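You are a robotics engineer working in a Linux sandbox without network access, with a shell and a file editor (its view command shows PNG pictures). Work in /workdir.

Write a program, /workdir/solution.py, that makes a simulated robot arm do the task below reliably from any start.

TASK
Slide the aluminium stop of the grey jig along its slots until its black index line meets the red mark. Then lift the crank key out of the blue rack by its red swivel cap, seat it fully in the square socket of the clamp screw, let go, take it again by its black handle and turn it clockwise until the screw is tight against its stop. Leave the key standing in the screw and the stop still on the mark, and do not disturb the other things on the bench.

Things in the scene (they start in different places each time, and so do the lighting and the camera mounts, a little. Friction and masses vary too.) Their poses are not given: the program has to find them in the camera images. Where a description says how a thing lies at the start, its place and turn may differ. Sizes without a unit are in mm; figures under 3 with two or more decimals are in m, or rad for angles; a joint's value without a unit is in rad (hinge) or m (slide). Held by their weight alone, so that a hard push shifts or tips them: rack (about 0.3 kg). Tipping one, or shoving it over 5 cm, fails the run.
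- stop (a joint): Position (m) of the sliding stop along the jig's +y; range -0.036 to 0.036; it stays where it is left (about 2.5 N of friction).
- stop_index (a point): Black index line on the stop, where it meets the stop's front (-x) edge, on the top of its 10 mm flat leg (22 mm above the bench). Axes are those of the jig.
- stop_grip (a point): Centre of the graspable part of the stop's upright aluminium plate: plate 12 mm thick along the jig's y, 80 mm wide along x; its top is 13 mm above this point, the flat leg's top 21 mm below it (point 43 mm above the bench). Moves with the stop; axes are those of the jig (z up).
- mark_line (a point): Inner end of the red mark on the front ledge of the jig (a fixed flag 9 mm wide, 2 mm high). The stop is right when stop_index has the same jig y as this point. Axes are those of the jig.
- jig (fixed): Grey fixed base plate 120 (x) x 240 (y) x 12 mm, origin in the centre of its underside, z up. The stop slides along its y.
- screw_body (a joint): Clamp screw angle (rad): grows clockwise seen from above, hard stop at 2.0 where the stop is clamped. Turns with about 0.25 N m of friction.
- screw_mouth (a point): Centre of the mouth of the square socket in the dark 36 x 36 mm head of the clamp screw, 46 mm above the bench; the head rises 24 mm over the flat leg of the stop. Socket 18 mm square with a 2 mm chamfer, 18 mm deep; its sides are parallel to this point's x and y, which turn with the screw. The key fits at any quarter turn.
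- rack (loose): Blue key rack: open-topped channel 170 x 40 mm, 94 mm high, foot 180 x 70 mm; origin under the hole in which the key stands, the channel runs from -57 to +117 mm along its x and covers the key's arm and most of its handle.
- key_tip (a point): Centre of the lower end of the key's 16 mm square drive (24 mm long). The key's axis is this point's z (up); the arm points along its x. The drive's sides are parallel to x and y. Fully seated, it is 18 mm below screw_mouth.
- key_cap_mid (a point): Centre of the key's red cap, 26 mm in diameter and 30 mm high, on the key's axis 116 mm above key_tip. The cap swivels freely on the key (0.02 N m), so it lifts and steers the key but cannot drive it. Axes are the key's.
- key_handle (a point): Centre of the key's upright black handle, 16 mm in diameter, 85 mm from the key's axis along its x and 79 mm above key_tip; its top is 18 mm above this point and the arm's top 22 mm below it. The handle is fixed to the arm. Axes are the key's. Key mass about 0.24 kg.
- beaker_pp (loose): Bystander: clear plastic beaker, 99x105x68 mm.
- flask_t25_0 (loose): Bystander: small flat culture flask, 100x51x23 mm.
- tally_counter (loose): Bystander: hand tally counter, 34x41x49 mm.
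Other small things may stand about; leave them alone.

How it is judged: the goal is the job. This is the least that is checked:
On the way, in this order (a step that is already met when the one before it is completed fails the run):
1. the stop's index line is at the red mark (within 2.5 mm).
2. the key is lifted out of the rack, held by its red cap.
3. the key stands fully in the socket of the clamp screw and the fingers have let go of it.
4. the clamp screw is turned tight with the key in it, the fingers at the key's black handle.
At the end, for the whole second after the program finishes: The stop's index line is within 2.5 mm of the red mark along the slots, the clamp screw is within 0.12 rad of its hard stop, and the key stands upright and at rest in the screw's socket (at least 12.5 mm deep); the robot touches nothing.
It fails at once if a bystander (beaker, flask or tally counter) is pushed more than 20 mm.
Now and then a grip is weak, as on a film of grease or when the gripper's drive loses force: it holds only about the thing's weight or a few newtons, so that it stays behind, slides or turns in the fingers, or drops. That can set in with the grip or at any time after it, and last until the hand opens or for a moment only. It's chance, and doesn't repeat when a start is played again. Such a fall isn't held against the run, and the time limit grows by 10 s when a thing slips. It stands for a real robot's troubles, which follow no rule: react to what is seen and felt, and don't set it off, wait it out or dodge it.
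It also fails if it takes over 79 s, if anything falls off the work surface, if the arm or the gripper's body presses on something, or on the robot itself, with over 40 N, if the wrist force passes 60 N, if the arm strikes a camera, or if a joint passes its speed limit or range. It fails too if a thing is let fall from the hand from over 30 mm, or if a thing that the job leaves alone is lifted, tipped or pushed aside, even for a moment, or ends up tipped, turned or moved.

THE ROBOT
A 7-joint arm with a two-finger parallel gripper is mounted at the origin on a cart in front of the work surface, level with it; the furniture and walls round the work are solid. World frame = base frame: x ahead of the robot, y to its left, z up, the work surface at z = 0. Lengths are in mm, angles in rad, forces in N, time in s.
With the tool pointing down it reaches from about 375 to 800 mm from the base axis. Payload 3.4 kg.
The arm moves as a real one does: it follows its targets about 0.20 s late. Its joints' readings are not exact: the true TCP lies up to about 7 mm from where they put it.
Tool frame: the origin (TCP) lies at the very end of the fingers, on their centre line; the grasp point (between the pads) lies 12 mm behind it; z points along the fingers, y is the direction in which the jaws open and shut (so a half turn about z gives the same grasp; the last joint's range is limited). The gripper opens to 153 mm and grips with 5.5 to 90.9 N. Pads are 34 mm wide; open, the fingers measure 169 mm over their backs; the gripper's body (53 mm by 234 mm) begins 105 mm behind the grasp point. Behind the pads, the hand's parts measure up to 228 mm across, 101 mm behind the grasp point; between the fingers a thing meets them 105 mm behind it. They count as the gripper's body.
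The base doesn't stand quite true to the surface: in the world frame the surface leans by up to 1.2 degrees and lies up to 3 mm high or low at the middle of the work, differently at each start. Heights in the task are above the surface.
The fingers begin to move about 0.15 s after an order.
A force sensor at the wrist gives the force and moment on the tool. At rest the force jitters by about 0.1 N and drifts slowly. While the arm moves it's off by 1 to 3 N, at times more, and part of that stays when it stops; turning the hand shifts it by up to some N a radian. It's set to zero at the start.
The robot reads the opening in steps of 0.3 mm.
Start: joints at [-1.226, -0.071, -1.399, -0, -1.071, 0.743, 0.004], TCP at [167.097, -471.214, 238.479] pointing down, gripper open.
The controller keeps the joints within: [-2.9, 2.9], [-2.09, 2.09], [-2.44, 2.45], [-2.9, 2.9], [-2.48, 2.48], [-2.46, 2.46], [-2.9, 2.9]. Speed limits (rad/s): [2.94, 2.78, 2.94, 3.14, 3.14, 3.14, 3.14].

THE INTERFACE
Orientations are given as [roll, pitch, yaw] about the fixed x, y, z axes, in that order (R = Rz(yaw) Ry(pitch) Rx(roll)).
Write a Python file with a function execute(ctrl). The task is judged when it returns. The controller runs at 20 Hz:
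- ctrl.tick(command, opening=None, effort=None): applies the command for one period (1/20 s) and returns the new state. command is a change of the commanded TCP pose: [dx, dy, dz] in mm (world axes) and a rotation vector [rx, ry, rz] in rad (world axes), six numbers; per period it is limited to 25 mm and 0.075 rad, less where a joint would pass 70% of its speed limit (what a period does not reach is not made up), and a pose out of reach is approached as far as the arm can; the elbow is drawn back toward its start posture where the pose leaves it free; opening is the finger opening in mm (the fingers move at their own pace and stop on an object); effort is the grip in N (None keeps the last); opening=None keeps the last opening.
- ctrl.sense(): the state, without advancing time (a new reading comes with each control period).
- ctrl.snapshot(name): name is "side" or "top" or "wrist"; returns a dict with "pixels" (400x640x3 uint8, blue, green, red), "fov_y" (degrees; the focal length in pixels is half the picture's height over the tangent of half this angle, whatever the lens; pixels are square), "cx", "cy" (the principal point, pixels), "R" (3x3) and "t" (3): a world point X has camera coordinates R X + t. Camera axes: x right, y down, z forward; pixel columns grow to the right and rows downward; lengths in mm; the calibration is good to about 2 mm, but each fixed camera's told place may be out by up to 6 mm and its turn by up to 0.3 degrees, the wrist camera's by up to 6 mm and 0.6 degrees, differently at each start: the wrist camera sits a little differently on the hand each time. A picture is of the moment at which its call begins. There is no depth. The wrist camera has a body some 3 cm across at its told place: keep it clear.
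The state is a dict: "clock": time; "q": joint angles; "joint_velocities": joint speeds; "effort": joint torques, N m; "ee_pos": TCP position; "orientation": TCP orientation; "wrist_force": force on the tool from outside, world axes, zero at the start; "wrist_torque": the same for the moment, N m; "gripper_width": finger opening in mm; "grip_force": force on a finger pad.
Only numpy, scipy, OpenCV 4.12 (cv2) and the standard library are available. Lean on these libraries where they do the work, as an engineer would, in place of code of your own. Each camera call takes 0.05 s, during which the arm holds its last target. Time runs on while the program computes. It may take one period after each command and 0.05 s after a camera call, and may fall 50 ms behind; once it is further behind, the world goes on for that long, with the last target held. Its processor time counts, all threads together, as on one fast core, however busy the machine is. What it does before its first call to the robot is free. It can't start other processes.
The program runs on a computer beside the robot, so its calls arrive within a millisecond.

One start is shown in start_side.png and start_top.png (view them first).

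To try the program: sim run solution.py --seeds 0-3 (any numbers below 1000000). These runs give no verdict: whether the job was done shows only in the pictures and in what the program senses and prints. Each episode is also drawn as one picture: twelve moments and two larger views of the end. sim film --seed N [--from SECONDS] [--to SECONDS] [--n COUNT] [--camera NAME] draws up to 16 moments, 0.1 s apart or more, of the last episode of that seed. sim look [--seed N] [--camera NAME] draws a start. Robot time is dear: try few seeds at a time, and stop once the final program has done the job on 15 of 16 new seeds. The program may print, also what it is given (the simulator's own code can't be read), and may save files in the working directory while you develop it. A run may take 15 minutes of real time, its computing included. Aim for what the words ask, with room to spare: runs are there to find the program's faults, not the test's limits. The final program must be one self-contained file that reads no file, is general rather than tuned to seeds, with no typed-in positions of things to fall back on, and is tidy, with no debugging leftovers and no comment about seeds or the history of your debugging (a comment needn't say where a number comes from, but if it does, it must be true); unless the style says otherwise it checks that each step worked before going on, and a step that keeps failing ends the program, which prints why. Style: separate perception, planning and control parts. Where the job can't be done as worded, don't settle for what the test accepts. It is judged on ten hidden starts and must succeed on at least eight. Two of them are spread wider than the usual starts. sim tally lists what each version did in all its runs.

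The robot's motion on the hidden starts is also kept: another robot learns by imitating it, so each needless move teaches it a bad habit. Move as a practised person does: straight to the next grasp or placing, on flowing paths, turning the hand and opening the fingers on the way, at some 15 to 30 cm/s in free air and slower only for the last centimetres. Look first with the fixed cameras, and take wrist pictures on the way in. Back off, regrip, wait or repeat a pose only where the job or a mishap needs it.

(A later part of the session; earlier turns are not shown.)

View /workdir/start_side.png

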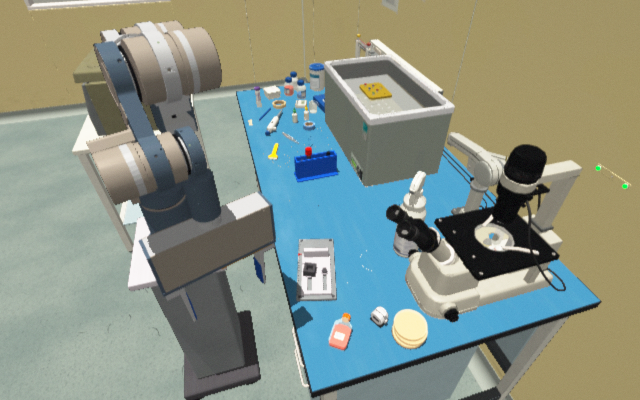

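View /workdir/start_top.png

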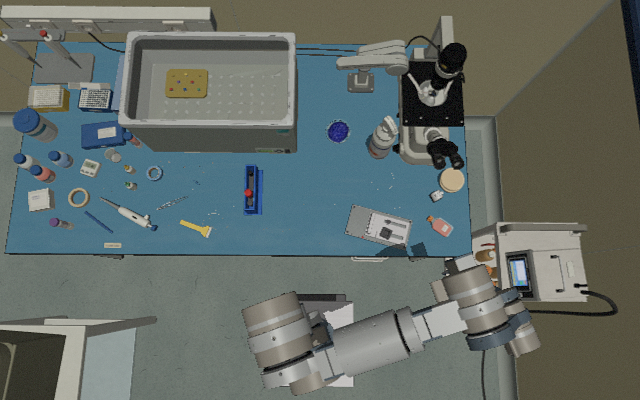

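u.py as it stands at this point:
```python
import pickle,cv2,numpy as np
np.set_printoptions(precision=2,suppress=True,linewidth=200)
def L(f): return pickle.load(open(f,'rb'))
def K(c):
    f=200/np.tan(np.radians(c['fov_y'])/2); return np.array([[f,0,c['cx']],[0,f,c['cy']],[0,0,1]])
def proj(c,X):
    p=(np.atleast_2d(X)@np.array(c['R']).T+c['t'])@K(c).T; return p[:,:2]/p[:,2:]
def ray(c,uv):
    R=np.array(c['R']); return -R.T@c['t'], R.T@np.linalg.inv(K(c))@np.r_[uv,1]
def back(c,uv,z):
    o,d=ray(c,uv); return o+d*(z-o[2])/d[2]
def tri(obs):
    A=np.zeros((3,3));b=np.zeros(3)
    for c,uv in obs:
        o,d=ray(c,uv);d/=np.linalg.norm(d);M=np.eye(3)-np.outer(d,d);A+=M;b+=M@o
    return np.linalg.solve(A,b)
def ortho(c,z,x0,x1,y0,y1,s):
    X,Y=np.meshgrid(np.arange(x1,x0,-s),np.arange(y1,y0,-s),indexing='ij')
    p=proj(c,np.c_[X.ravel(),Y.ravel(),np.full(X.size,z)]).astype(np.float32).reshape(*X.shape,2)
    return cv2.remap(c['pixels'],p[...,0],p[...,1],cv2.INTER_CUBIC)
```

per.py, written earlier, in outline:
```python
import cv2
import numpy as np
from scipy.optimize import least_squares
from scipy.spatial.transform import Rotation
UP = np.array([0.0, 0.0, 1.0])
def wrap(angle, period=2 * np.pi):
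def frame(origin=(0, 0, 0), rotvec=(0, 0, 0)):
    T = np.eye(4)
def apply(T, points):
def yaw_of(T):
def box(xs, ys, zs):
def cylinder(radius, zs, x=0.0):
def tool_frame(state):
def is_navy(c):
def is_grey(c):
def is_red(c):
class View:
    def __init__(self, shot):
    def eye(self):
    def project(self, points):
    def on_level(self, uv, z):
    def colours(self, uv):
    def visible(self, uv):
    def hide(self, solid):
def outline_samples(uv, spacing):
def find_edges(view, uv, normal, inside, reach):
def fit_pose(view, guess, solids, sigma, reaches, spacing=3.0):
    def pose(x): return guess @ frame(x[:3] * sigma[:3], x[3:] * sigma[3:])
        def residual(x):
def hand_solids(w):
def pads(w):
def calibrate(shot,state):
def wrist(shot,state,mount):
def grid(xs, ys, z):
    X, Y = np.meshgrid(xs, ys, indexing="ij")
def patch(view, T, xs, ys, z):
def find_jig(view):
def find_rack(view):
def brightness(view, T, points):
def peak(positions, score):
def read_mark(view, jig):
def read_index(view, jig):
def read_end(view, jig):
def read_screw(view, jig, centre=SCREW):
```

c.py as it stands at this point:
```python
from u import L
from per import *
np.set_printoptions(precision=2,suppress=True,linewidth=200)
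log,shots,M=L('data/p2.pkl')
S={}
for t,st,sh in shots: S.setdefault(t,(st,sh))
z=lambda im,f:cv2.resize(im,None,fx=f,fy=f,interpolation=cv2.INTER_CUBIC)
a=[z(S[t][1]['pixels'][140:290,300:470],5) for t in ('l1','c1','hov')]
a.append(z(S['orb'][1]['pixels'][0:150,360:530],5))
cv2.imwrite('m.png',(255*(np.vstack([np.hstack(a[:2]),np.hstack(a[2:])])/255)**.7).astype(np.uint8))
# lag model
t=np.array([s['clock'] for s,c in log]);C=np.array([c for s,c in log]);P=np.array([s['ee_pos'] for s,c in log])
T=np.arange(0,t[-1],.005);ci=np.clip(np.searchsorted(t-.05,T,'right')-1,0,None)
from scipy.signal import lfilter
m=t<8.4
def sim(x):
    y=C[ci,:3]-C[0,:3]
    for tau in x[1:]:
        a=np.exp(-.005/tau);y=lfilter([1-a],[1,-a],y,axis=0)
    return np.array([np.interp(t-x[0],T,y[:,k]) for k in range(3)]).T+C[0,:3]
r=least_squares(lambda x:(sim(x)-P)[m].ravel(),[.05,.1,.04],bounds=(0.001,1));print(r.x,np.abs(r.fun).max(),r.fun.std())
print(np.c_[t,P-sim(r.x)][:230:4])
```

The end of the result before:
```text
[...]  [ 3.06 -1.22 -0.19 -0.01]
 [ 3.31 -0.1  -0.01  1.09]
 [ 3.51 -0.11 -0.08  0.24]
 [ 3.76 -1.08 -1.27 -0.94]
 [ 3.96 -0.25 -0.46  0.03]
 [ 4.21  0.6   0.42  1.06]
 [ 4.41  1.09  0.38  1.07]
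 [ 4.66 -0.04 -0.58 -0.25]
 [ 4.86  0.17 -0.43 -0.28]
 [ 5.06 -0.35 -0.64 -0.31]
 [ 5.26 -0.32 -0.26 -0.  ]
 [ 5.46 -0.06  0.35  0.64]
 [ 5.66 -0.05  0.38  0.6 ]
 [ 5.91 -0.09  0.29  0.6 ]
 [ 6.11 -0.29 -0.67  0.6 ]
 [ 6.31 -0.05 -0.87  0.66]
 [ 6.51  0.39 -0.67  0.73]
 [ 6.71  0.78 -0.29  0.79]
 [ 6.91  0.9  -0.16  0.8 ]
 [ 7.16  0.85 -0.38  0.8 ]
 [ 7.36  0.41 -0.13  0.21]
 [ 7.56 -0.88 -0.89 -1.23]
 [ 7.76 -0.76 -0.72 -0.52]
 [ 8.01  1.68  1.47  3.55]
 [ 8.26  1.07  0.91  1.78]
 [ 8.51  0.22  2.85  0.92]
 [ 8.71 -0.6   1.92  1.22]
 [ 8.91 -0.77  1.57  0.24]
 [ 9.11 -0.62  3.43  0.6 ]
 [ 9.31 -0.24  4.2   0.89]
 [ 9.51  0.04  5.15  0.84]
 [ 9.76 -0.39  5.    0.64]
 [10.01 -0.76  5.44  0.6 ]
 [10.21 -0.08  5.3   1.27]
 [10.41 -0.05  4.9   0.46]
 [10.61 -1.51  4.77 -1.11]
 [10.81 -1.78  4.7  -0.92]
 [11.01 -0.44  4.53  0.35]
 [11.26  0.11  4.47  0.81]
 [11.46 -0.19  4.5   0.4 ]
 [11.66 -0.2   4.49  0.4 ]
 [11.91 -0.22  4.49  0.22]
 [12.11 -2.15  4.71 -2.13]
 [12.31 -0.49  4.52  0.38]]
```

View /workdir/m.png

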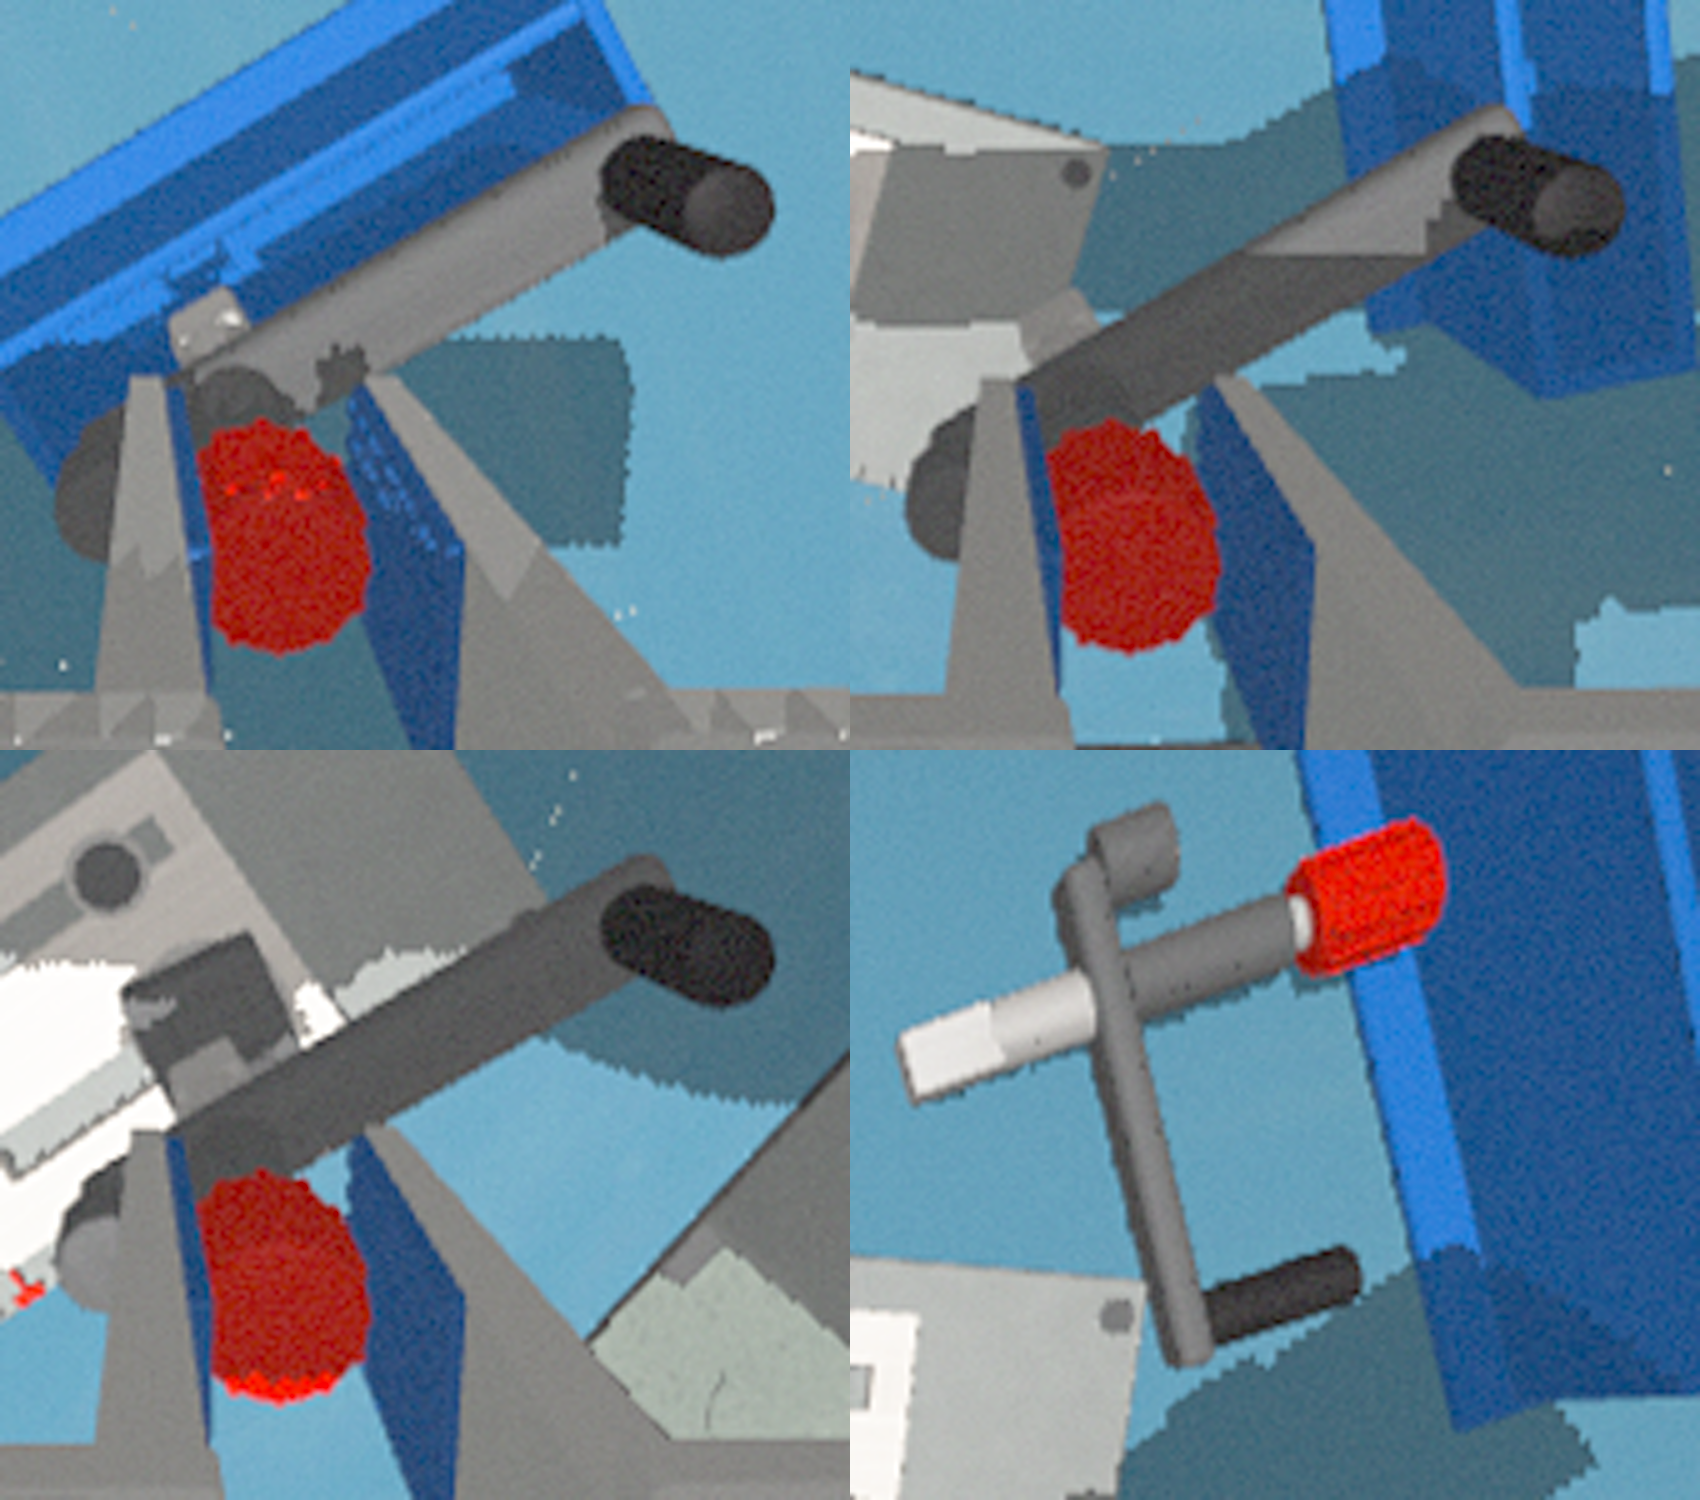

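```bash
cd /workdir; cat > c.py <<'E'
from u import L
from per import *
import per
np.set_printoptions(precision=2,suppress=True,linewidth=200)
log,shots,M=L('data/p2.pkl')
S={}
for t,st,sh in shots: S.setdefault(t,(st,sh))
def hand_solids(w):
    out=[box((-26,60),(-160,160),(-117,-125))]
    for s in (1,-1):
        out.append(np.vstack([box((-17,17),(s*w/2,s*(w/2+7)),(0,)),box((-17,17),(s*w/2,s*(w/2+15)),(-113,))]))
        out.append(box((-17,17),(s*w/2,s*(w/2+38)),(-125,-113)))
    return out
per.hand_solids=hand_solids
def is_steel(c): return c.min(-1)>.72*c.max(-1)-5
def key(p):
    return [(box((-7.6,7.6),(-7.6,7.6),(0,24)),is_steel),(cylinder(8,(24,47)),is_steel),
     (np.vstack([box((p[0],p[1]),(-p[2],p[2]),(p[3]+2,55)),box((p[0],p[1]),(-p[2]+2,p[2]-2),(p[3],57))]),is_steel),(cylinder(p[4],(57,98)),is_steel),
     (cylinder(p[5],(57,p[6]),p[7]),is_steel),(cylinder(8,(57,97),85),is_steel),(cylinder(p[8],(p[9],p[10])),is_red)]
p=np.array([-36,93,10,47,9,11,77,-35,13.3,101,131.]);p0=p.copy()
V={t:wrist(S[t][1],S[t][0],M) for t in ('l1','c0','orb','r1','r2','r3','l0')}
G={}
for t in ('l1','c0','l0'): G[t]=tool_frame(S[t][0])@frame((2,0,104),(0,np.pi,0))@frame(rotvec=-np.radians(60)*UP)
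for t in ('r1','r2','r3'): G[t]=frame((522,-65,7),.18*UP)
v=V['orb'];px=lambda u,w:np.array([360+(u-850)/5,(w-750)/5])
tip=v.on_level(px(905,1068),8);cap=v.on_level(px(1368,895),22);h=v.on_level(px(1290,1295),8)
z=(cap-tip)/np.linalg.norm(cap-tip);x=h-tip;x-=z*(x@z);x/=np.linalg.norm(x);T=np.eye(4);T[:3,:3]=np.c_[x,np.cross(z,x),z];T[:3,3]=tip;G['orb']=T
for t in V: G[t],n=fit_pose(V[t],G[t],key(p),[4,4,4,.04,.04,.06],(8,5,3,2),2)
tags=list(V)
for it in range(3):
    obs=[]
    for t in tags:
        for j,(vv,ins) in enumerate(key(p)):
            w,nn=outline_samples(V[t].project(apply(G[t],vv)),1.5);uv,ok=find_edges(V[t],V[t].project(apply(G[t],w@vv)),nn,ins,2.5)
            if ok.any(): obs.append((t,j,w[ok],uv[ok],nn[ok]))
    def res(x):
        k=key(x[:11]);Ts={t:G[t]@frame(x[11+6*i:14+6*i],x[14+6*i:17+6*i]/100) for i,t in enumerate(tags)}
        return np.concatenate([((V[t].project(apply(Ts[t],w@k[j][0]))-uv)*nn).sum(1) for t,j,w,uv,nn in obs]+[(x[:11]-p0)*.2,x[11:]*.1])
    r=least_squares(res,np.r_[p,np.zeros(6*len(tags))],loss='cauchy',f_scale=.5);p=r.x[:11]
    for i,t in enumerate(tags): G[t]=G[t]@frame(r.x[11+6*i:14+6*i],r.x[14+6*i:17+6*i]/100)
    print(p,np.median(abs(r.fun)))
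ims=[]
for t in tags:
    Q=np.linalg.inv(tool_frame(S[t][0])@frame((0,0,0),(0,np.pi,0)))@G[t]
    print(t,G[t][:3,3],G[t][:3,2],'in hand tip',Q[:3,3],'cap',apply(Q,(0,0,116)),np.degrees(yaw_of(Q)))
    im=S[t][1]['pixels'].copy();im[V[t].hidden>0]//=2;im=cv2.resize((255*(im/255)**.7).astype(np.uint8),None,fx=4,fy=4,interpolation=0)
    for vv,_ in key(p): cv2.polylines(im,[cv2.convexHull((V[t].project(apply(G[t],vv))*4+2).astype(np.int32))],True,(0,255,255))
    ims.append(im[0:640,1440:2120] if t=='orb' else im[540:1180,1180:1860])
cv2.imwrite('m.png',np.vstack([np.hstack(ims[:3]),np.hstack(ims[3:6])]))
E
python3 c.py
```

View /workdir/m.png

```text
[-36.33  94.65   9.78  47.9    9.57  10.84  74.6  -33.6   13.8  108.99 131.04] 0.26555406353515076
[-36.72  94.88   9.76  47.85   9.8    9.66  74.47 -29.99  13.89 110.76 131.25] 0.23270262975329
[-37.62  94.96   9.76  47.79   9.76   9.87  74.61 -28.23  13.81 110.41 131.18] 0.21511904786154776
l1 [521.27 -65.66 112.7 ] [-0.    0.02  1.  ] in hand tip [  -5.18   -0.47 -105.26] cap [-3.19  0.28 10.72] -58.89662923579307
c0 [511.33 -32.79 112.77] [0.   0.02 1.  ] in hand tip [  -5.26   -0.4  -105.36] cap [-3.21  0.2  10.62] -58.91336728513533
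orb [581.77  94.02  10.33] [ 0.11 -0.99  0.04] in hand tip [ 163.43  -40.32 -183.33] cap [ 200.09 -150.32 -179.64] -161.53706805851164
r1 [526.5  -66.54  -3.15] [-0.03 -0.01  1.  ] in hand tip [ -15.06   -1.84 -183.85] cap [-15.97   0.56 -67.88] -56.532722653069385
r2 [522.8  -66.11   2.99] [0.01 0.01 1.  ] in hand tip [  -5.39   -0.99 -107.31] cap [-3.7  -2.22  8.68] -58.56688776837066
r3 [527.34 -82.21   7.95] [-0.08  0.19  0.98] in hand tip [ -18.65  -11.31 -101.4 ] cap [-0.88  4.79 12.09] -57.633647738608914
l0 [522.29 -66.    45.13] [-0.01  0.02  1.  ] in hand tip [  -5.38   -0.6  -105.12] cap [-3.11  0.49 10.86] -58.89863334488672
```

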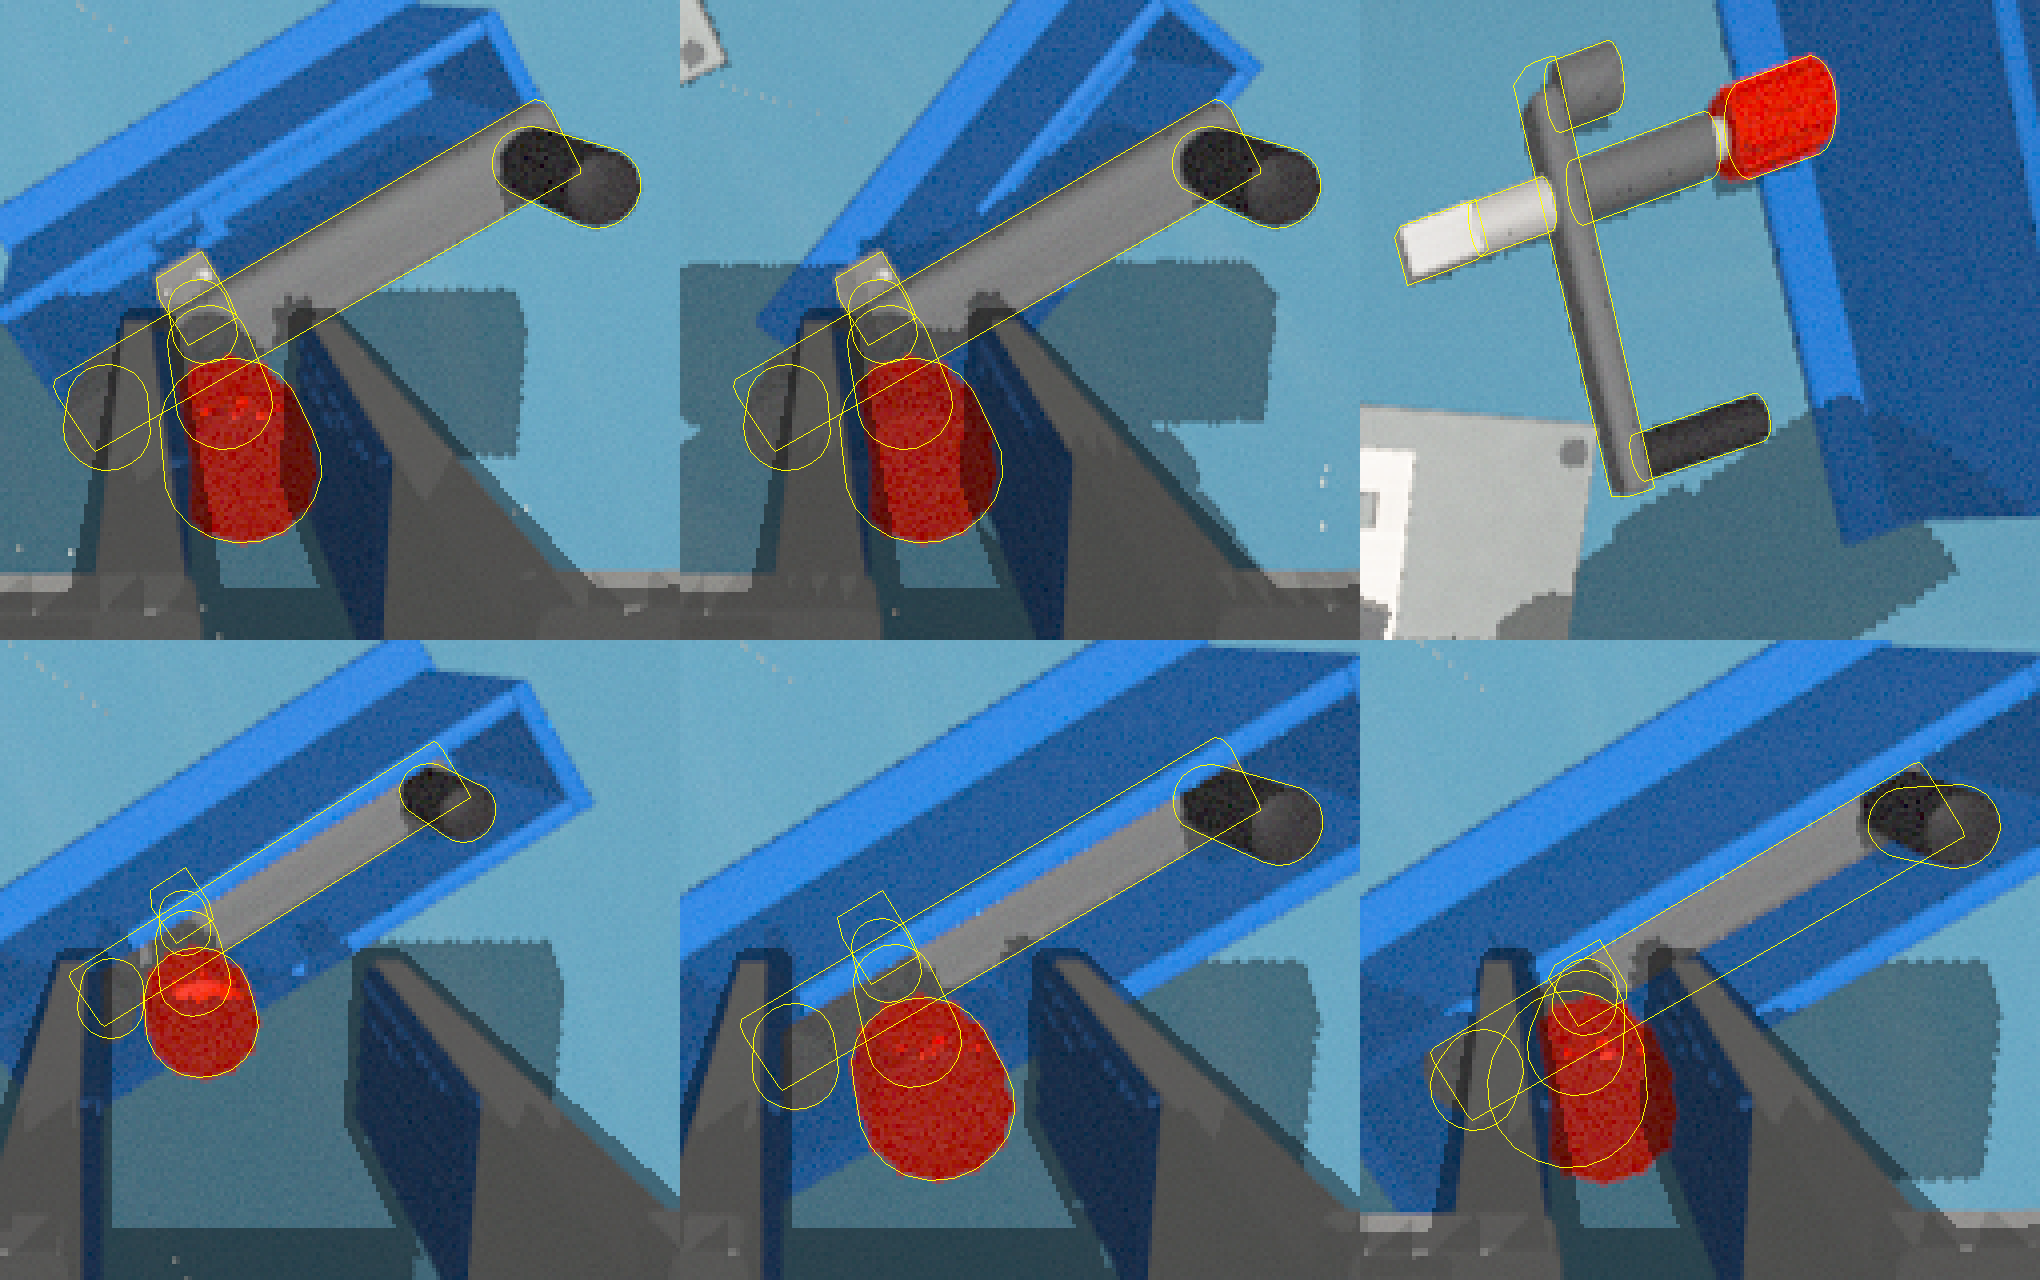

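```bash
cd /workdir; cat > plan.py <<'E'
from per import *
import time,sys
rng=np.random.default_rng(0)
def place(P,pos,h):
    c,s=np.cos(h)[...,None],np.sin(h)[...,None]
    return np.stack([pos[...,0:1]+c*P[:,0]-s*P[:,1],pos[...,1:2]+s*P[:,0]+c*P[:,1]],-1)
OUT=np.array([(27,117),(27,-117),(-27,117),(-27,-117),(95,22),(85,38),(85,6)],float)
def cost(pos,h,R0):
    r=np.linalg.norm(place(OUT,pos,h),axis=-1).max(-1)
    az=np.arctan2(pos[...,1],pos[...,0])
    return (np.maximum(r-R0,0)/25)**2+(np.maximum(375-np.linalg.norm(pos,axis=-1),0)/15)**2+1e3*(abs(az-h)>2.7)
def plan(cap,ry,screw,jy,a,R0=640,slip=(0,)):
    best=(1e9,)
    g=np.radians([30,45,60,75,90,-50,-65,-80,-95])
    sw=2-a+.27
    for k in range(-3,4):
        th=jy-a+k*np.pi/2
        c1=cost(cap,ry+g,R0)+cost(screw,th+g,R0)+.6*abs(ry+g-jy)+.6*abs(th-ry)
        u=np.linspace(0,1,8);t=th-sw*u;pos=screw+85*np.c_[np.cos(t),np.sin(t)]
        for m in range(-2,3):
          for d in np.radians(np.arange(-45,46,15)):
            for sl in slip:
              if abs(d+sl)>.8: continue
              h=t+m*np.pi+d+sl*u
              c2=cost(pos,h,R0).max()+1.5*d*d+1.5*(d+sl)**2+abs(sl)
              c=c1+c2+.6*abs(h[0]-th-g);i=np.argmin(c)
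              if c[i]<best[0]:best=(c[i],th,g[i],pos,h,d,sl)
    return best
HP=np.array([(u,v,w,0) for u in(-27,27) for v in np.linspace(-117,117,9) for w in (117,155,195)]+[(76,22,207,17)]+[(0,0,w,48) for w in range(200,420,20)],float)
def seg(P,a,b,r):
    a,b=np.array(a,float),np.array(b,float);t=np.clip((P-a)@(b-a)/((b-a)@(b-a)),0,1);return np.linalg.norm(P-a-t[...,None]*(b-a),axis=-1)-r
def clear(pos,z,h):
    xy=place(HP,pos,np.asarray(h));P=np.concatenate([xy,np.broadcast_to(HP[:,2:3]+z,xy.shape[:-1]+(1,))],-1)
    q=np.stack([715-P[...,0],52-P[...,1],P[...,2]-330],-1);bath=np.linalg.norm(np.maximum(q,0),axis=-1)+np.minimum(q.max(-1),0)
    D=[bath,np.minimum(seg(P,(742,-270,0),(742,-270,200),42),seg(P,(712,-285,288),(752,-260,305),18)),np.minimum(seg(P,(592,-415,340),(660,-425,290),24),seg(P,(660,-445,290),(740,-445,200),50))]
    return np.array([(d-HP[:,3]).min() for d in D])
if __name__=='__main__':
  S=[(np.array([rng.uniform(400,570),rng.uniform(-280,260)]),rng.uniform(-.45,.45),np.array([rng.uniform(440,640),rng.uniform(-270,260)]),rng.uniform(-.35,.35),rng.uniform(0,.9)) for i in range(300)]
  for R0,slip in ((640,(0,)),(610,(0,)),(640,(0,.5,1))):
    C=[];X=[]
    for cap,ry,j,jy,a in S:
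        screw=apply(frame((*j,0),jy*UP),SCREW)[:2]
        if np.linalg.norm(screw)>640: continue
        c,th,g,pos,h,d,sl=plan(cap,ry,screw,jy,a,R0,slip)
        cl=np.array([clear(cap,110,ry+g),clear(screw,132,th+g),clear(pos,98,h)]);C.append(cl);X.append((abs(ry+g-jy),abs(th-ry),abs(h[0]-th-g),abs(d),sl,np.linalg.norm(pos,axis=1).min()))
        if cl.min()<8: print('  ',screw.round(),cap.round(),np.degrees([jy,a,th,g,h[0],d,sl]).round(),cl.round().tolist())
    C=np.array(C);print(R0,slip,len(C),(C.min(2)<0).mean(0),(C.min(2)<15).mean(0),np.mean(X,0).round(2),np.min(X,0)[-1])
E
python3 plan.py
```

```text
   [ 601. -181.] [501. -98.] [  5.   4. -89.  90. 121.  30.   0.] [[164.0, 145.0, 258.0], [146.0, 66.0, 94.0], [162.0, 7.0, 77.0]]
   [619.  51.] [ 556. -200.] [   9.   29. -110.   90.   25.  -45.    0.] [[214.0, 44.0, 129.0], [3.0, 207.0, 323.0], [49.0, 124.0, 249.0]]
   [618. 100.] [423. 170.] [   4.   28. -114.   90.   51.  -15.    0.] [[172.0, 435.0, 537.0], [3.0, 254.0, 373.0], [57.0, 173.0, 318.0]]
   [ 552. -299.] [479. 123.] [  11.   50. -129.  -50.    6.  -45.    0.] [[126.0, 357.0, 453.0], [271.0, 100.0, -7.0], [284.0, 100.0, 33.0]]
   [626.  15.] [ 532. -106.] [ 16.  18. -92.  60. 133.  45.   0.] [[159.0, 117.0, 243.0], [4.0, 194.0, 293.0], [33.0, 159.0, 229.0]]
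640 (0,) 292 [0.         0.00342466 0.        ] [0.         0.01712329 0.00684932] [8.70e-01 1.78e+00 1.30e+00 3.00e-01 0.00e+00 4.70e+02] 372.38892956191273
   [ 601. -181.] [501. -98.] [  5.   4. -89.  90. 121.  30.   0.] [[164.0, 145.0, 258.0], [146.0, 66.0, 94.0], [162.0, 7.0, 77.0]]
   [ 536. -296.] [534.  21.] [   9.   37. -208.   30.  -73.  -45.    0.] [[97.0, 198.0, 298.0], [278.0, 116.0, 5.0], [206.0, 55.0, 61.0]]
   [619.  51.] [ 556. -200.] [   9.   29. -110.   90.   25.  -45.    0.] [[214.0, 44.0, 129.0], [3.0, 207.0, 323.0], [49.0, 124.0, 249.0]]
   [618. 100.] [423. 170.] [   4.   28. -114.   90.   36.  -30.    0.] [[172.0, 435.0, 537.0], [3.0, 254.0, 373.0], [47.0, 171.0, 308.0]]
   [ 552. -299.] [479. 123.] [  11.   50. -129.  -50.    6.  -45.    0.] [[126.0, 357.0, 453.0], [271.0, 100.0, -7.0], [284.0, 100.0, 33.0]]
610 (0,) 292 [0.         0.00342466 0.        ] [0.         0.01369863 0.00684932] [9.4000e-01 2.1500e+00 1.4800e+00 4.1000e-01 0.0000e+00 4.6007e+02] 367.3001344806753
   [ 601. -181.] [501. -98.] [  5.   4. -89.  90. 121.  30.   0.] [[164.0, 145.0, 258.0], [146.0, 66.0, 94.0], [162.0, 7.0, 77.0]]
   [619.  51.] [ 556. -200.] [   9.   29. -110.   90.   25.  -45.   29.] [[214.0, 44.0, 129.0], [3.0, 207.0, 323.0], [55.0, 124.0, 249.0]]
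   [618. 100.] [423. 170.] [   4.   28. -114.   90.   21.  -45.   57.] [[172.0, 435.0, 537.0], [3.0, 254.0, 373.0], [51.0, 172.0, 298.0]]
   [ 552. -299.] [479. 123.] [  11.   50. -129.  -50.    6.  -45.   29.] [[126.0, 357.0, 453.0], [271.0, 100.0, -7.0], [270.0, 115.0, 33.0]]
   [626.  15.] [ 532. -106.] [ 16.  18. -92.  60. 133.  45.   0.] [[159.0, 117.0, 243.0], [4.0, 194.0, 293.0], [33.0, 159.0, 229.0]]
640 (0, 0.5, 1) 292 [0.         0.00342466 0.        ] [0.         0.02054795 0.00684932] [8.60e-01 1.77e+00 1.29e+00 3.00e-01 9.00e-02 4.70e+02] 372.38892956191273
```

```bash
cd /workdir; cat > solution.py <<'E'
"""Set the jig's stop on its mark, seat the crank key in the clamp screw and tighten it.

Lengths are in mm, angles in rad, forces in N. A frame is a 4x4 matrix. A hand pose is
[x, y, z, heading, lean]: the TCP, the direction in which the wrist camera's side of the
hand faces, and how far the fingers are swung from straight down toward that side.
"""
from collections import namedtuple

import cv2
import numpy as np
from numpy.lib.stride_tricks import sliding_window_view
from scipy.optimize import least_squares
from scipy.spatial.transform import Rotation


class Failure(Exception):
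    """A step cannot be completed; the message says why."""


# ====================================================================== geometry

UP = np.array([0.0, 0.0, 1.0])
QUARTER = np.pi / 2


def wrap(angle, period=2 * np.pi):
    return (angle + period / 2) % period - period / 2


def frame(origin=(0, 0, 0), rotvec=(0, 0, 0)):
    T = np.eye(4)
    T[:3, :3] = cv2.Rodrigues(np.array(rotvec, float))[0]
    T[:3, 3] = origin
    return T


def apply(T, points):
    return np.asarray(points, float) @ T[:3, :3].T + T[:3, 3]


def relative(T, other):
    """The frame `other` expressed in the frame T."""
    return np.linalg.solve(T, other)


def yaw_of(T):
    return np.arctan2(T[1, 0], T[0, 0])


def direction(angle):
    return np.stack([np.cos(angle), np.sin(angle), np.zeros_like(angle)], -1)


def grid(xs, ys, z):
    X, Y = np.meshgrid(xs, ys, indexing="ij")
    return np.stack([X, Y, np.full(X.shape, float(z))], -1)


def box(xs, ys, zs):
    return np.array([(x, y, z) for x in xs for y in ys for z in zs], float)


def cylinder(radius, zs, x=0.0):
    ring = radius * direction(np.linspace(0, 2 * np.pi, 20, endpoint=False))
    return np.vstack([ring + (x, 0, z) for z in zs])


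def hand_frame(pose):
    """Frame at the TCP: x toward the camera's side, y along the jaws, z up the fingers."""
    return frame(pose[:3], pose[3] * UP) @ frame(rotvec=(0, -pose[4], 0))


def sensed_hand(state):
    tool = Rotation.from_euler("xyz", state["orientation"]).as_rotvec()
    return frame(state["ee_pos"], tool) @ frame(rotvec=(0, np.pi, 0))


# ====================================================================== models
# Colour tests take blue-green-red arrays. They go by hue or saturation, which shadows leave alone.

def is_navy(c):
    blue, green, red = np.moveaxis(c, -1, 0)
    return (green - red < 0.54 * (blue - red)) & (blue - red > 0.22 * blue + 6)


def is_grey(c):
    blue, green, red = np.moveaxis(c, -1, 0)
    return np.minimum(blue, red) > 0.77 * np.maximum(np.maximum(blue, green), red) - 4


def is_red(c):
    blue, green, red = np.moveaxis(c, -1, 0)
    return red > 1.4 * np.maximum(blue, green) + 12


Solid = namedtuple("Solid", "vertices colour")  # a convex part and its colour test

# Sizes that the task does not give were measured in wrist pictures.
JIG = [Solid(box((-60, 60), (-120, 120), (0, 12)), is_grey)]
SCREW_MOUTH = np.array([-20.0, -30.0, 46.0])  # in the jig's frame
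SCREW_TIGHT = 2.0
SOCKET_DEPTH = 18.0
SOCKET_PLAY = 0.135  # turn of the drive from the middle of the socket to its wall
INDEX_TO_PLATE = 30.0  # from the stop's index line to the middle of its upright plate
PLATE_THICKNESS = 12.0

CAP_HEIGHT, CAP_TOP, CAP_DIAMETER = 116.0, 131.0, 26.0  # heights above the key's tip
HANDLE_RADIUS, HANDLE_HEIGHT, HANDLE_DIAMETER = 85.0, 79.0, 16.0
CAP = Solid(cylinder(13.6, (108, CAP_TOP)), is_red)
KEY = [
    CAP,
    Solid(box((-7.6, 7.6), (-7.6, 7.6), (0, 24)), is_grey),  # drive
    Solid(np.vstack([box((-28, 95), (-9.8, 9.8), (50, 55)),
                     box((-28, 95), (-7.8, 7.8), (48, 57))]), is_grey),  # arm
    Solid(cylinder(10, (57, 75), -28), is_grey),  # counterweight
    Solid(cylinder(8, (57, 97), HANDLE_RADIUS), is_grey),  # handle
]

RACK_HEIGHT = 94.0
KEY_IN_RACK = frame((0, 0, 6))
RACK = [Solid(box((-57, 117), (-20, 20), (0, RACK_HEIGHT)), is_navy),
        Solid(box((-60, 120), (-35, 35), (0, 8)), is_navy)]

GRASP_DEPTH = 12.0  # from the TCP up to the grasp point


def pad_solids(opening):
    return [Solid(box((-15.5, 15.5), (s * opening / 2, s * (opening / 2 + 3)), (3, 63)), is_navy)
            for s in (1, -1)]


def hand_hulls(opening):
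    """Convex hulls, in the hand's frame, of the parts that block the wrist camera's view."""
    hulls = [box((-60, 26), (-160, 160), (117, 125))]
    for s in (1, -1):
        inner = s * opening / 2
        hulls.append(np.vstack([box((-17, 17), (inner, inner + 7 * s), (0,)),
                                box((-17, 17), (inner, inner + 15 * s), (113,))]))
        hulls.append(box((-17, 17), (inner, inner + 38 * s), (108, 125)))
    return hulls


# ====================================================================== perception

class View:
    """A picture with its camera model and a mask of what is known to be blocked."""

    def __init__(self, shot):
        self.pixels = shot["pixels"].astype(np.float32)
        self.focal = len(self.pixels) / 2 / np.tan(np.radians(shot["fov_y"]) / 2)
        self.principal = np.array([shot["cx"], shot["cy"]])
        self.from_world = np.eye(4)
        self.from_world[:3, :3], self.from_world[:3, 3] = shot["R"], shot["t"]
        self.hidden = np.zeros(self.pixels.shape[:2], np.uint8)

    @property
    def eye(self):
        return np.linalg.inv(self.from_world)[:3, 3]

    def project(self, points):
        p = apply(self.from_world, points)
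        return p[..., :2] / np.maximum(p[..., 2:], 1) * self.focal + self.principal

    def on_level(self, uv, z):
        """The point at height z that is seen at the pixel uv."""
        ray = self.from_world[:3, :3].T @ np.append((uv - self.principal) / self.focal, 1)
        return self.eye + ray * (z - self.eye[2]) / ray[2]

    def colours(self, uv):
        return cv2.remap(self.pixels, uv.astype(np.float32), None, cv2.INTER_LINEAR)

    def colours_at(self, T, points):
        return self.colours(self.project(apply(T, points)))

    def visible(self, uv):
        return cv2.remap(self.hidden, uv.astype(np.float32), None, cv2.INTER_NEAREST, borderValue=1) == 0

    def log_brightness(self, T, points):
        """Log brightness at points of the frame T; NaN where they are blocked."""
        uv = self.project(apply(T, points))
        return np.where(self.visible(uv), np.log(self.colours(uv).mean(-1) + 5), np.nan)

    def hide(self, T, hulls):
        for vertices in hulls:
            outline = cv2.convexHull(np.round(self.project(apply(T, vertices))).astype(np.int32))
            cv2.fillConvexPoly(self.hidden, outline, 1)
            cv2.polylines(self.hidden, [outline], True, 1, 2)

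    def red_blobs(self, least_area):
        _, _, stats, centres = cv2.connectedComponentsWithStats(is_red(self.pixels).astype(np.uint8))
        return centres[1:][stats[1:, cv2.CC_STAT_AREA] >= least_area]


def outline_samples(view, T, vertices, spacing):
    """Evenly spaced model points on a solid's outline, and the outward normals in the picture."""
    uv = view.project(apply(T, vertices))
    first = cv2.convexHull(uv.astype(np.float32), returnPoints=False).ravel()
    second = np.roll(first, -1)
    edges = uv[second] - uv[first]
    lengths = np.linalg.norm(edges, axis=1) + 1e-9
    ends = np.cumsum(lengths)
    along = np.linspace(0, ends[-1], int(np.clip(ends[-1] / spacing, 4, 400)), endpoint=False)
    i = np.searchsorted(ends, along)
    left = ((ends[i] - along) / lengths[i])[:, None]
    points = left * vertices[first[i]] + (1 - left) * vertices[second[i]]
    return points, edges[i, ::-1] * (1, -1) / lengths[i, None]


def find_edges(view, uv, normals, colour, reach):
    """Search along each normal for the place where `colour` ends; returns pixels and validity."""
    steps = np.arange(-reach - 2, reach + 2.1, 0.5)
    lines = uv[:, None] + normals[:, None] * steps[:, None]
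    colours = view.colours(lines)
    score = sliding_window_view(colour(colours), 9, axis=1) @ np.array([1, 1, 1, 1, 0, -1, -1, -1, -1]) / 4
    if colour is not is_red:  # nothing on the hand is red, and the cap shows in front of a finger
        score *= sliding_window_view(view.visible(lines), 9, axis=1).all(-1)
    best = np.argmax(score - 0.01 * abs(steps[4:-4]), axis=1)
    rows = np.arange(len(uv))
    across = colours[rows[:, None], best[:, None] + np.arange(9)]
    across = across - across[:, -1:]
    cover = np.einsum("nkc,nc->nk", across, across[:, 0]) / ((across[:, 0] ** 2).sum(1)[:, None] + 1)
    offset = steps[best] - 0.25 + 0.5 * np.clip(cover, 0, 1).sum(1)
    return uv + normals * offset[:, None], score[rows, best] > 0.9


def fit_pose(view, guess, solids, spread, reaches, about=None, spacing=3.0):
    """Move a model until its outlines lie on the picture's edges.

    `spread` is the expected error of `guess` (three shifts, three turns) in the frame `about`.
    Returns the pose and, for each solid, the number of outline points that agree with it.
    """
    about = guess if about is None else about
    local = relative(about, guess)

    def pose(x):
        change = x * spread
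        return about @ frame(change[:3], change[3:]) @ local

    def misses(x):
        return ((view.project(apply(pose(x), points)) - edges) * normals).sum(1)

    def residuals(x, scale):
        miss = misses(x) / scale
        return np.r_[np.sign(miss) * np.sqrt(np.log1p(miss ** 2)), x]

    x = np.zeros(6)
    for reach in reaches:
        T, found = pose(x), []
        for part, solid in enumerate(solids):
            points, normals = outline_samples(view, T, solid.vertices, spacing)
            edges, valid = find_edges(view, view.project(apply(T, points)), normals, solid.colour, reach)
            found.append(np.c_[points, edges, normals, np.full(len(points), part)][valid])
        points, edges, normals, parts = np.split(np.vstack(found), [3, 5, 7], axis=1)
        x = least_squares(residuals, x, args=(0.3 + reach / 8,), method="lm",
                          xtol=1e-2, ftol=1e-3, max_nfev=12).x
    agreeing = parts[abs(misses(x)) < 1.2].ravel().astype(int)
    return pose(x), np.bincount(agreeing, minlength=len(solids))


def calibrate_mount(view, state):
    """The hand's frame in the wrist camera's coordinates, from the outlines of the finger pads."""
    hand, support = fit_pose(view, sensed_hand(state), pad_solids(state["gripper_width"]),
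                             (3, 3, 3, 0.005, 0.005, 0.005), (14, 8, 4, 2), frame(view.eye), 2.0)
    if support.min() < 30:
        raise Failure("the wrist camera cannot make out the finger pads")
    return view.from_world @ hand


def find_jig(top):
    """Search the top picture for a grey rectangle of the jig's size within the arm's reach."""
    step = 6.0
    xs, ys = np.arange(200, 900, step), np.arange(-800, 800, step)
    grey = np.where(is_grey(top.colours(top.project(grid(xs, ys, 12)))), 0.5, -0.5).astype(np.float32)
    window = grid(np.arange(-27, 28) * step, np.arange(-27, 28) * step, 0)
    candidates = []
    for yaw in np.radians(np.arange(-90, 90, 6)):
        local = abs(apply(frame(rotvec=-yaw * UP), window))
        margin = np.maximum(local[..., 0] - 60, local[..., 1] - 120)
        inside, around = margin < 0, (margin > 0) & (margin < 22)
        match = cv2.filter2D(grey, -1, inside / inside.sum() - around / around.sum())
        _, score, _, (column, row) = cv2.minMaxLoc(match)
        candidates.append((score, xs[row], ys[column], yaw))
    score, x, y, yaw = max(candidates)
    if score < 0.6:
        raise Failure("the jig is not in the top picture")
    jig, _ = fit_pose(top, frame((x, y, 0), yaw * UP), JIG, (8, 8, 1, 0.003, 0.003, 0.1), (4, 2), spacing=1.5)
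    screw_head = grid(np.arange(-10, 11, 4), np.arange(-10, 11, 4), 0) + SCREW_MOUTH
    return min(jig, jig @ frame(rotvec=np.pi * UP), key=lambda T: top.colours_at(T, screw_head).mean())


def find_rack(top):
    """Search the top picture for a red cap with the rack's navy rim around it."""
    along, across = np.arange(-52, 115, 6), np.arange(-16, 17, 4)
    rim = np.vstack([*grid(along, (-18, 18), RACK_HEIGHT), *grid((-55, 114), across, RACK_HEIGHT)])
    around = np.vstack([*grid(along, (-58, 58), 50), *grid((-95, 150), across, 50)])
    yaws = np.radians(np.arange(-180, 180, 3))
    rims, arounds = (np.array([apply(frame(rotvec=yaw * UP), p) for yaw in yaws]) for p in (rim, around))
    best, rack = 0.6, None
    for blob in top.red_blobs(15):
        foot = frame(top.on_level(blob, CAP_TOP) * (1, 1, 0))
        score = is_navy(top.colours_at(foot, rims)).mean(1) - is_navy(top.colours_at(foot, arounds)).mean(1)
        if score.max() > best:
            best, rack = score.max(), foot @ frame(rotvec=yaws[score.argmax()] * UP)
    if rack is None:
        raise Failure("the rack with the key is not in the top picture")
    return fit_pose(top, rack, RACK, (5, 5, 1, 0.003, 0.003, 0.1), (3, 2), spacing=1.5)[0]


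SCALE = np.arange(-16, 76, 0.25)  # the jig y values over which index line and mark are sought


def read_mark(view, jig):
    """Jig y of the red flag, or None unless all of it is in view."""
    uv = view.project(apply(jig, grid(np.arange(-59, -55.5, 0.5), SCALE, 14)))
    red = is_red(view.colours(uv)).mean(0)
    if not 7.5 < np.trapezoid(red, SCALE) < 12:
        return None
    y = np.average(SCALE, weights=red)
    return y if view.visible(uv)[:, abs(SCALE - y) < 6].all() else None


def read_index(view, jig):
    """Jig y of the stop's black line, or None if it is not in view."""
    level = view.log_brightness(jig, grid(np.arange(-44, -23, 1.5), SCALE, 22))
    darker = np.minimum(level[:, :-20], level[:, 20:]) - level[:, 10:-10]
    score, ys = np.quantile(np.nan_to_num(darker), 0.35, axis=0), SCALE[10:-10]
    if score.max() < 0.25:
        return None
    near = abs(ys - ys[score.argmax()]) < 2
    return np.average(ys[near], weights=np.clip(score[near] - score.max() / 2, 0, None))


def screw_edge_scores(view, jig):
    """Contrast along the top edges of the screw's head for each clockwise turn, 0 to 89 degrees."""
    sides = -np.radians(np.arange(90))[:, None, None] + np.arange(4)[:, None] * QUARTER
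    along = np.arange(-15, 16, 3)[:, None] * direction(sides + QUARTER)
    inner, outer = (view.log_brightness(jig, (SCREW_MOUTH + r * direction(sides) + along).reshape(90, -1, 3))
                    for r in (16.8, 19.2))
    return np.nan_to_num(np.minimum(abs(outer - inner), 0.5)).mean(1)


class Scene:
    """What is known of the things on the bench, kept up to date from wrist pictures."""

    def __init__(self, ctrl):
        self.ctrl = ctrl
        top = View(ctrl.snapshot("top"))
        self.jig, self.rack = find_jig(top), find_rack(top)
        self.mount = calibrate_mount(View(ctrl.snapshot("wrist")), ctrl.sense())
        self.marks = []
        self.screw_scores = np.zeros(90)

    def look(self):
        """Take a wrist picture; returns it with the hand's frame at that moment."""
        view = View(self.ctrl.snapshot("wrist"))
        if not hasattr(self, "told_mount"):
            self.told_mount = None
        state = self.ctrl.sense()
        hand = sensed_hand(state)
        return view, hand

    @property
    def mark(self):
        return np.median(self.marks)

    @property
    def mouth(self):
        return apply(self.jig, SCREW_MOUTH)
E
python3 - <<'E'
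from u import *
log,shots,M=L('/workdir/data/p2.pkl')
from scipy.spatial.transform import Rotation as Ro
for t,s,w in shots[:14]:
    R=Ro.from_euler('xyz',s['orientation']).as_matrix(); o=-w['R'].T@w['t']
    print(t,s['clock'],R.T@(o-s['ee_pos']))
E
```

```text
in0 2.5583 [ -76.2    22.09 -207.3 ]
in1 3.2083 [ -76.2    22.09 -207.31]
in2 3.6583 [ -76.2    22.09 -207.31]
in3 4.0083 [ -76.2    22.09 -207.3 ]
in4 4.5583 [ -76.2    22.09 -207.31]
grip 5.7083 [ -76.2    22.09 -207.31]
slid 6.9583 [ -76.2    22.09 -207.31]
out0 7.8083 [ -76.2    22.09 -207.31]
out1 8.0583 [ -76.2    22.09 -207.31]
out2 8.4083 [ -76.2    22.09 -207.3 ]
r0 9.5583 [ -76.2    22.09 -207.31]
r1 9.9083 [ -76.2    22.09 -207.31]
r2 11.0583 [ -76.2    22.09 -207.3 ]
r3 11.7083 [ -76.2    22.09 -207.3 ]
```

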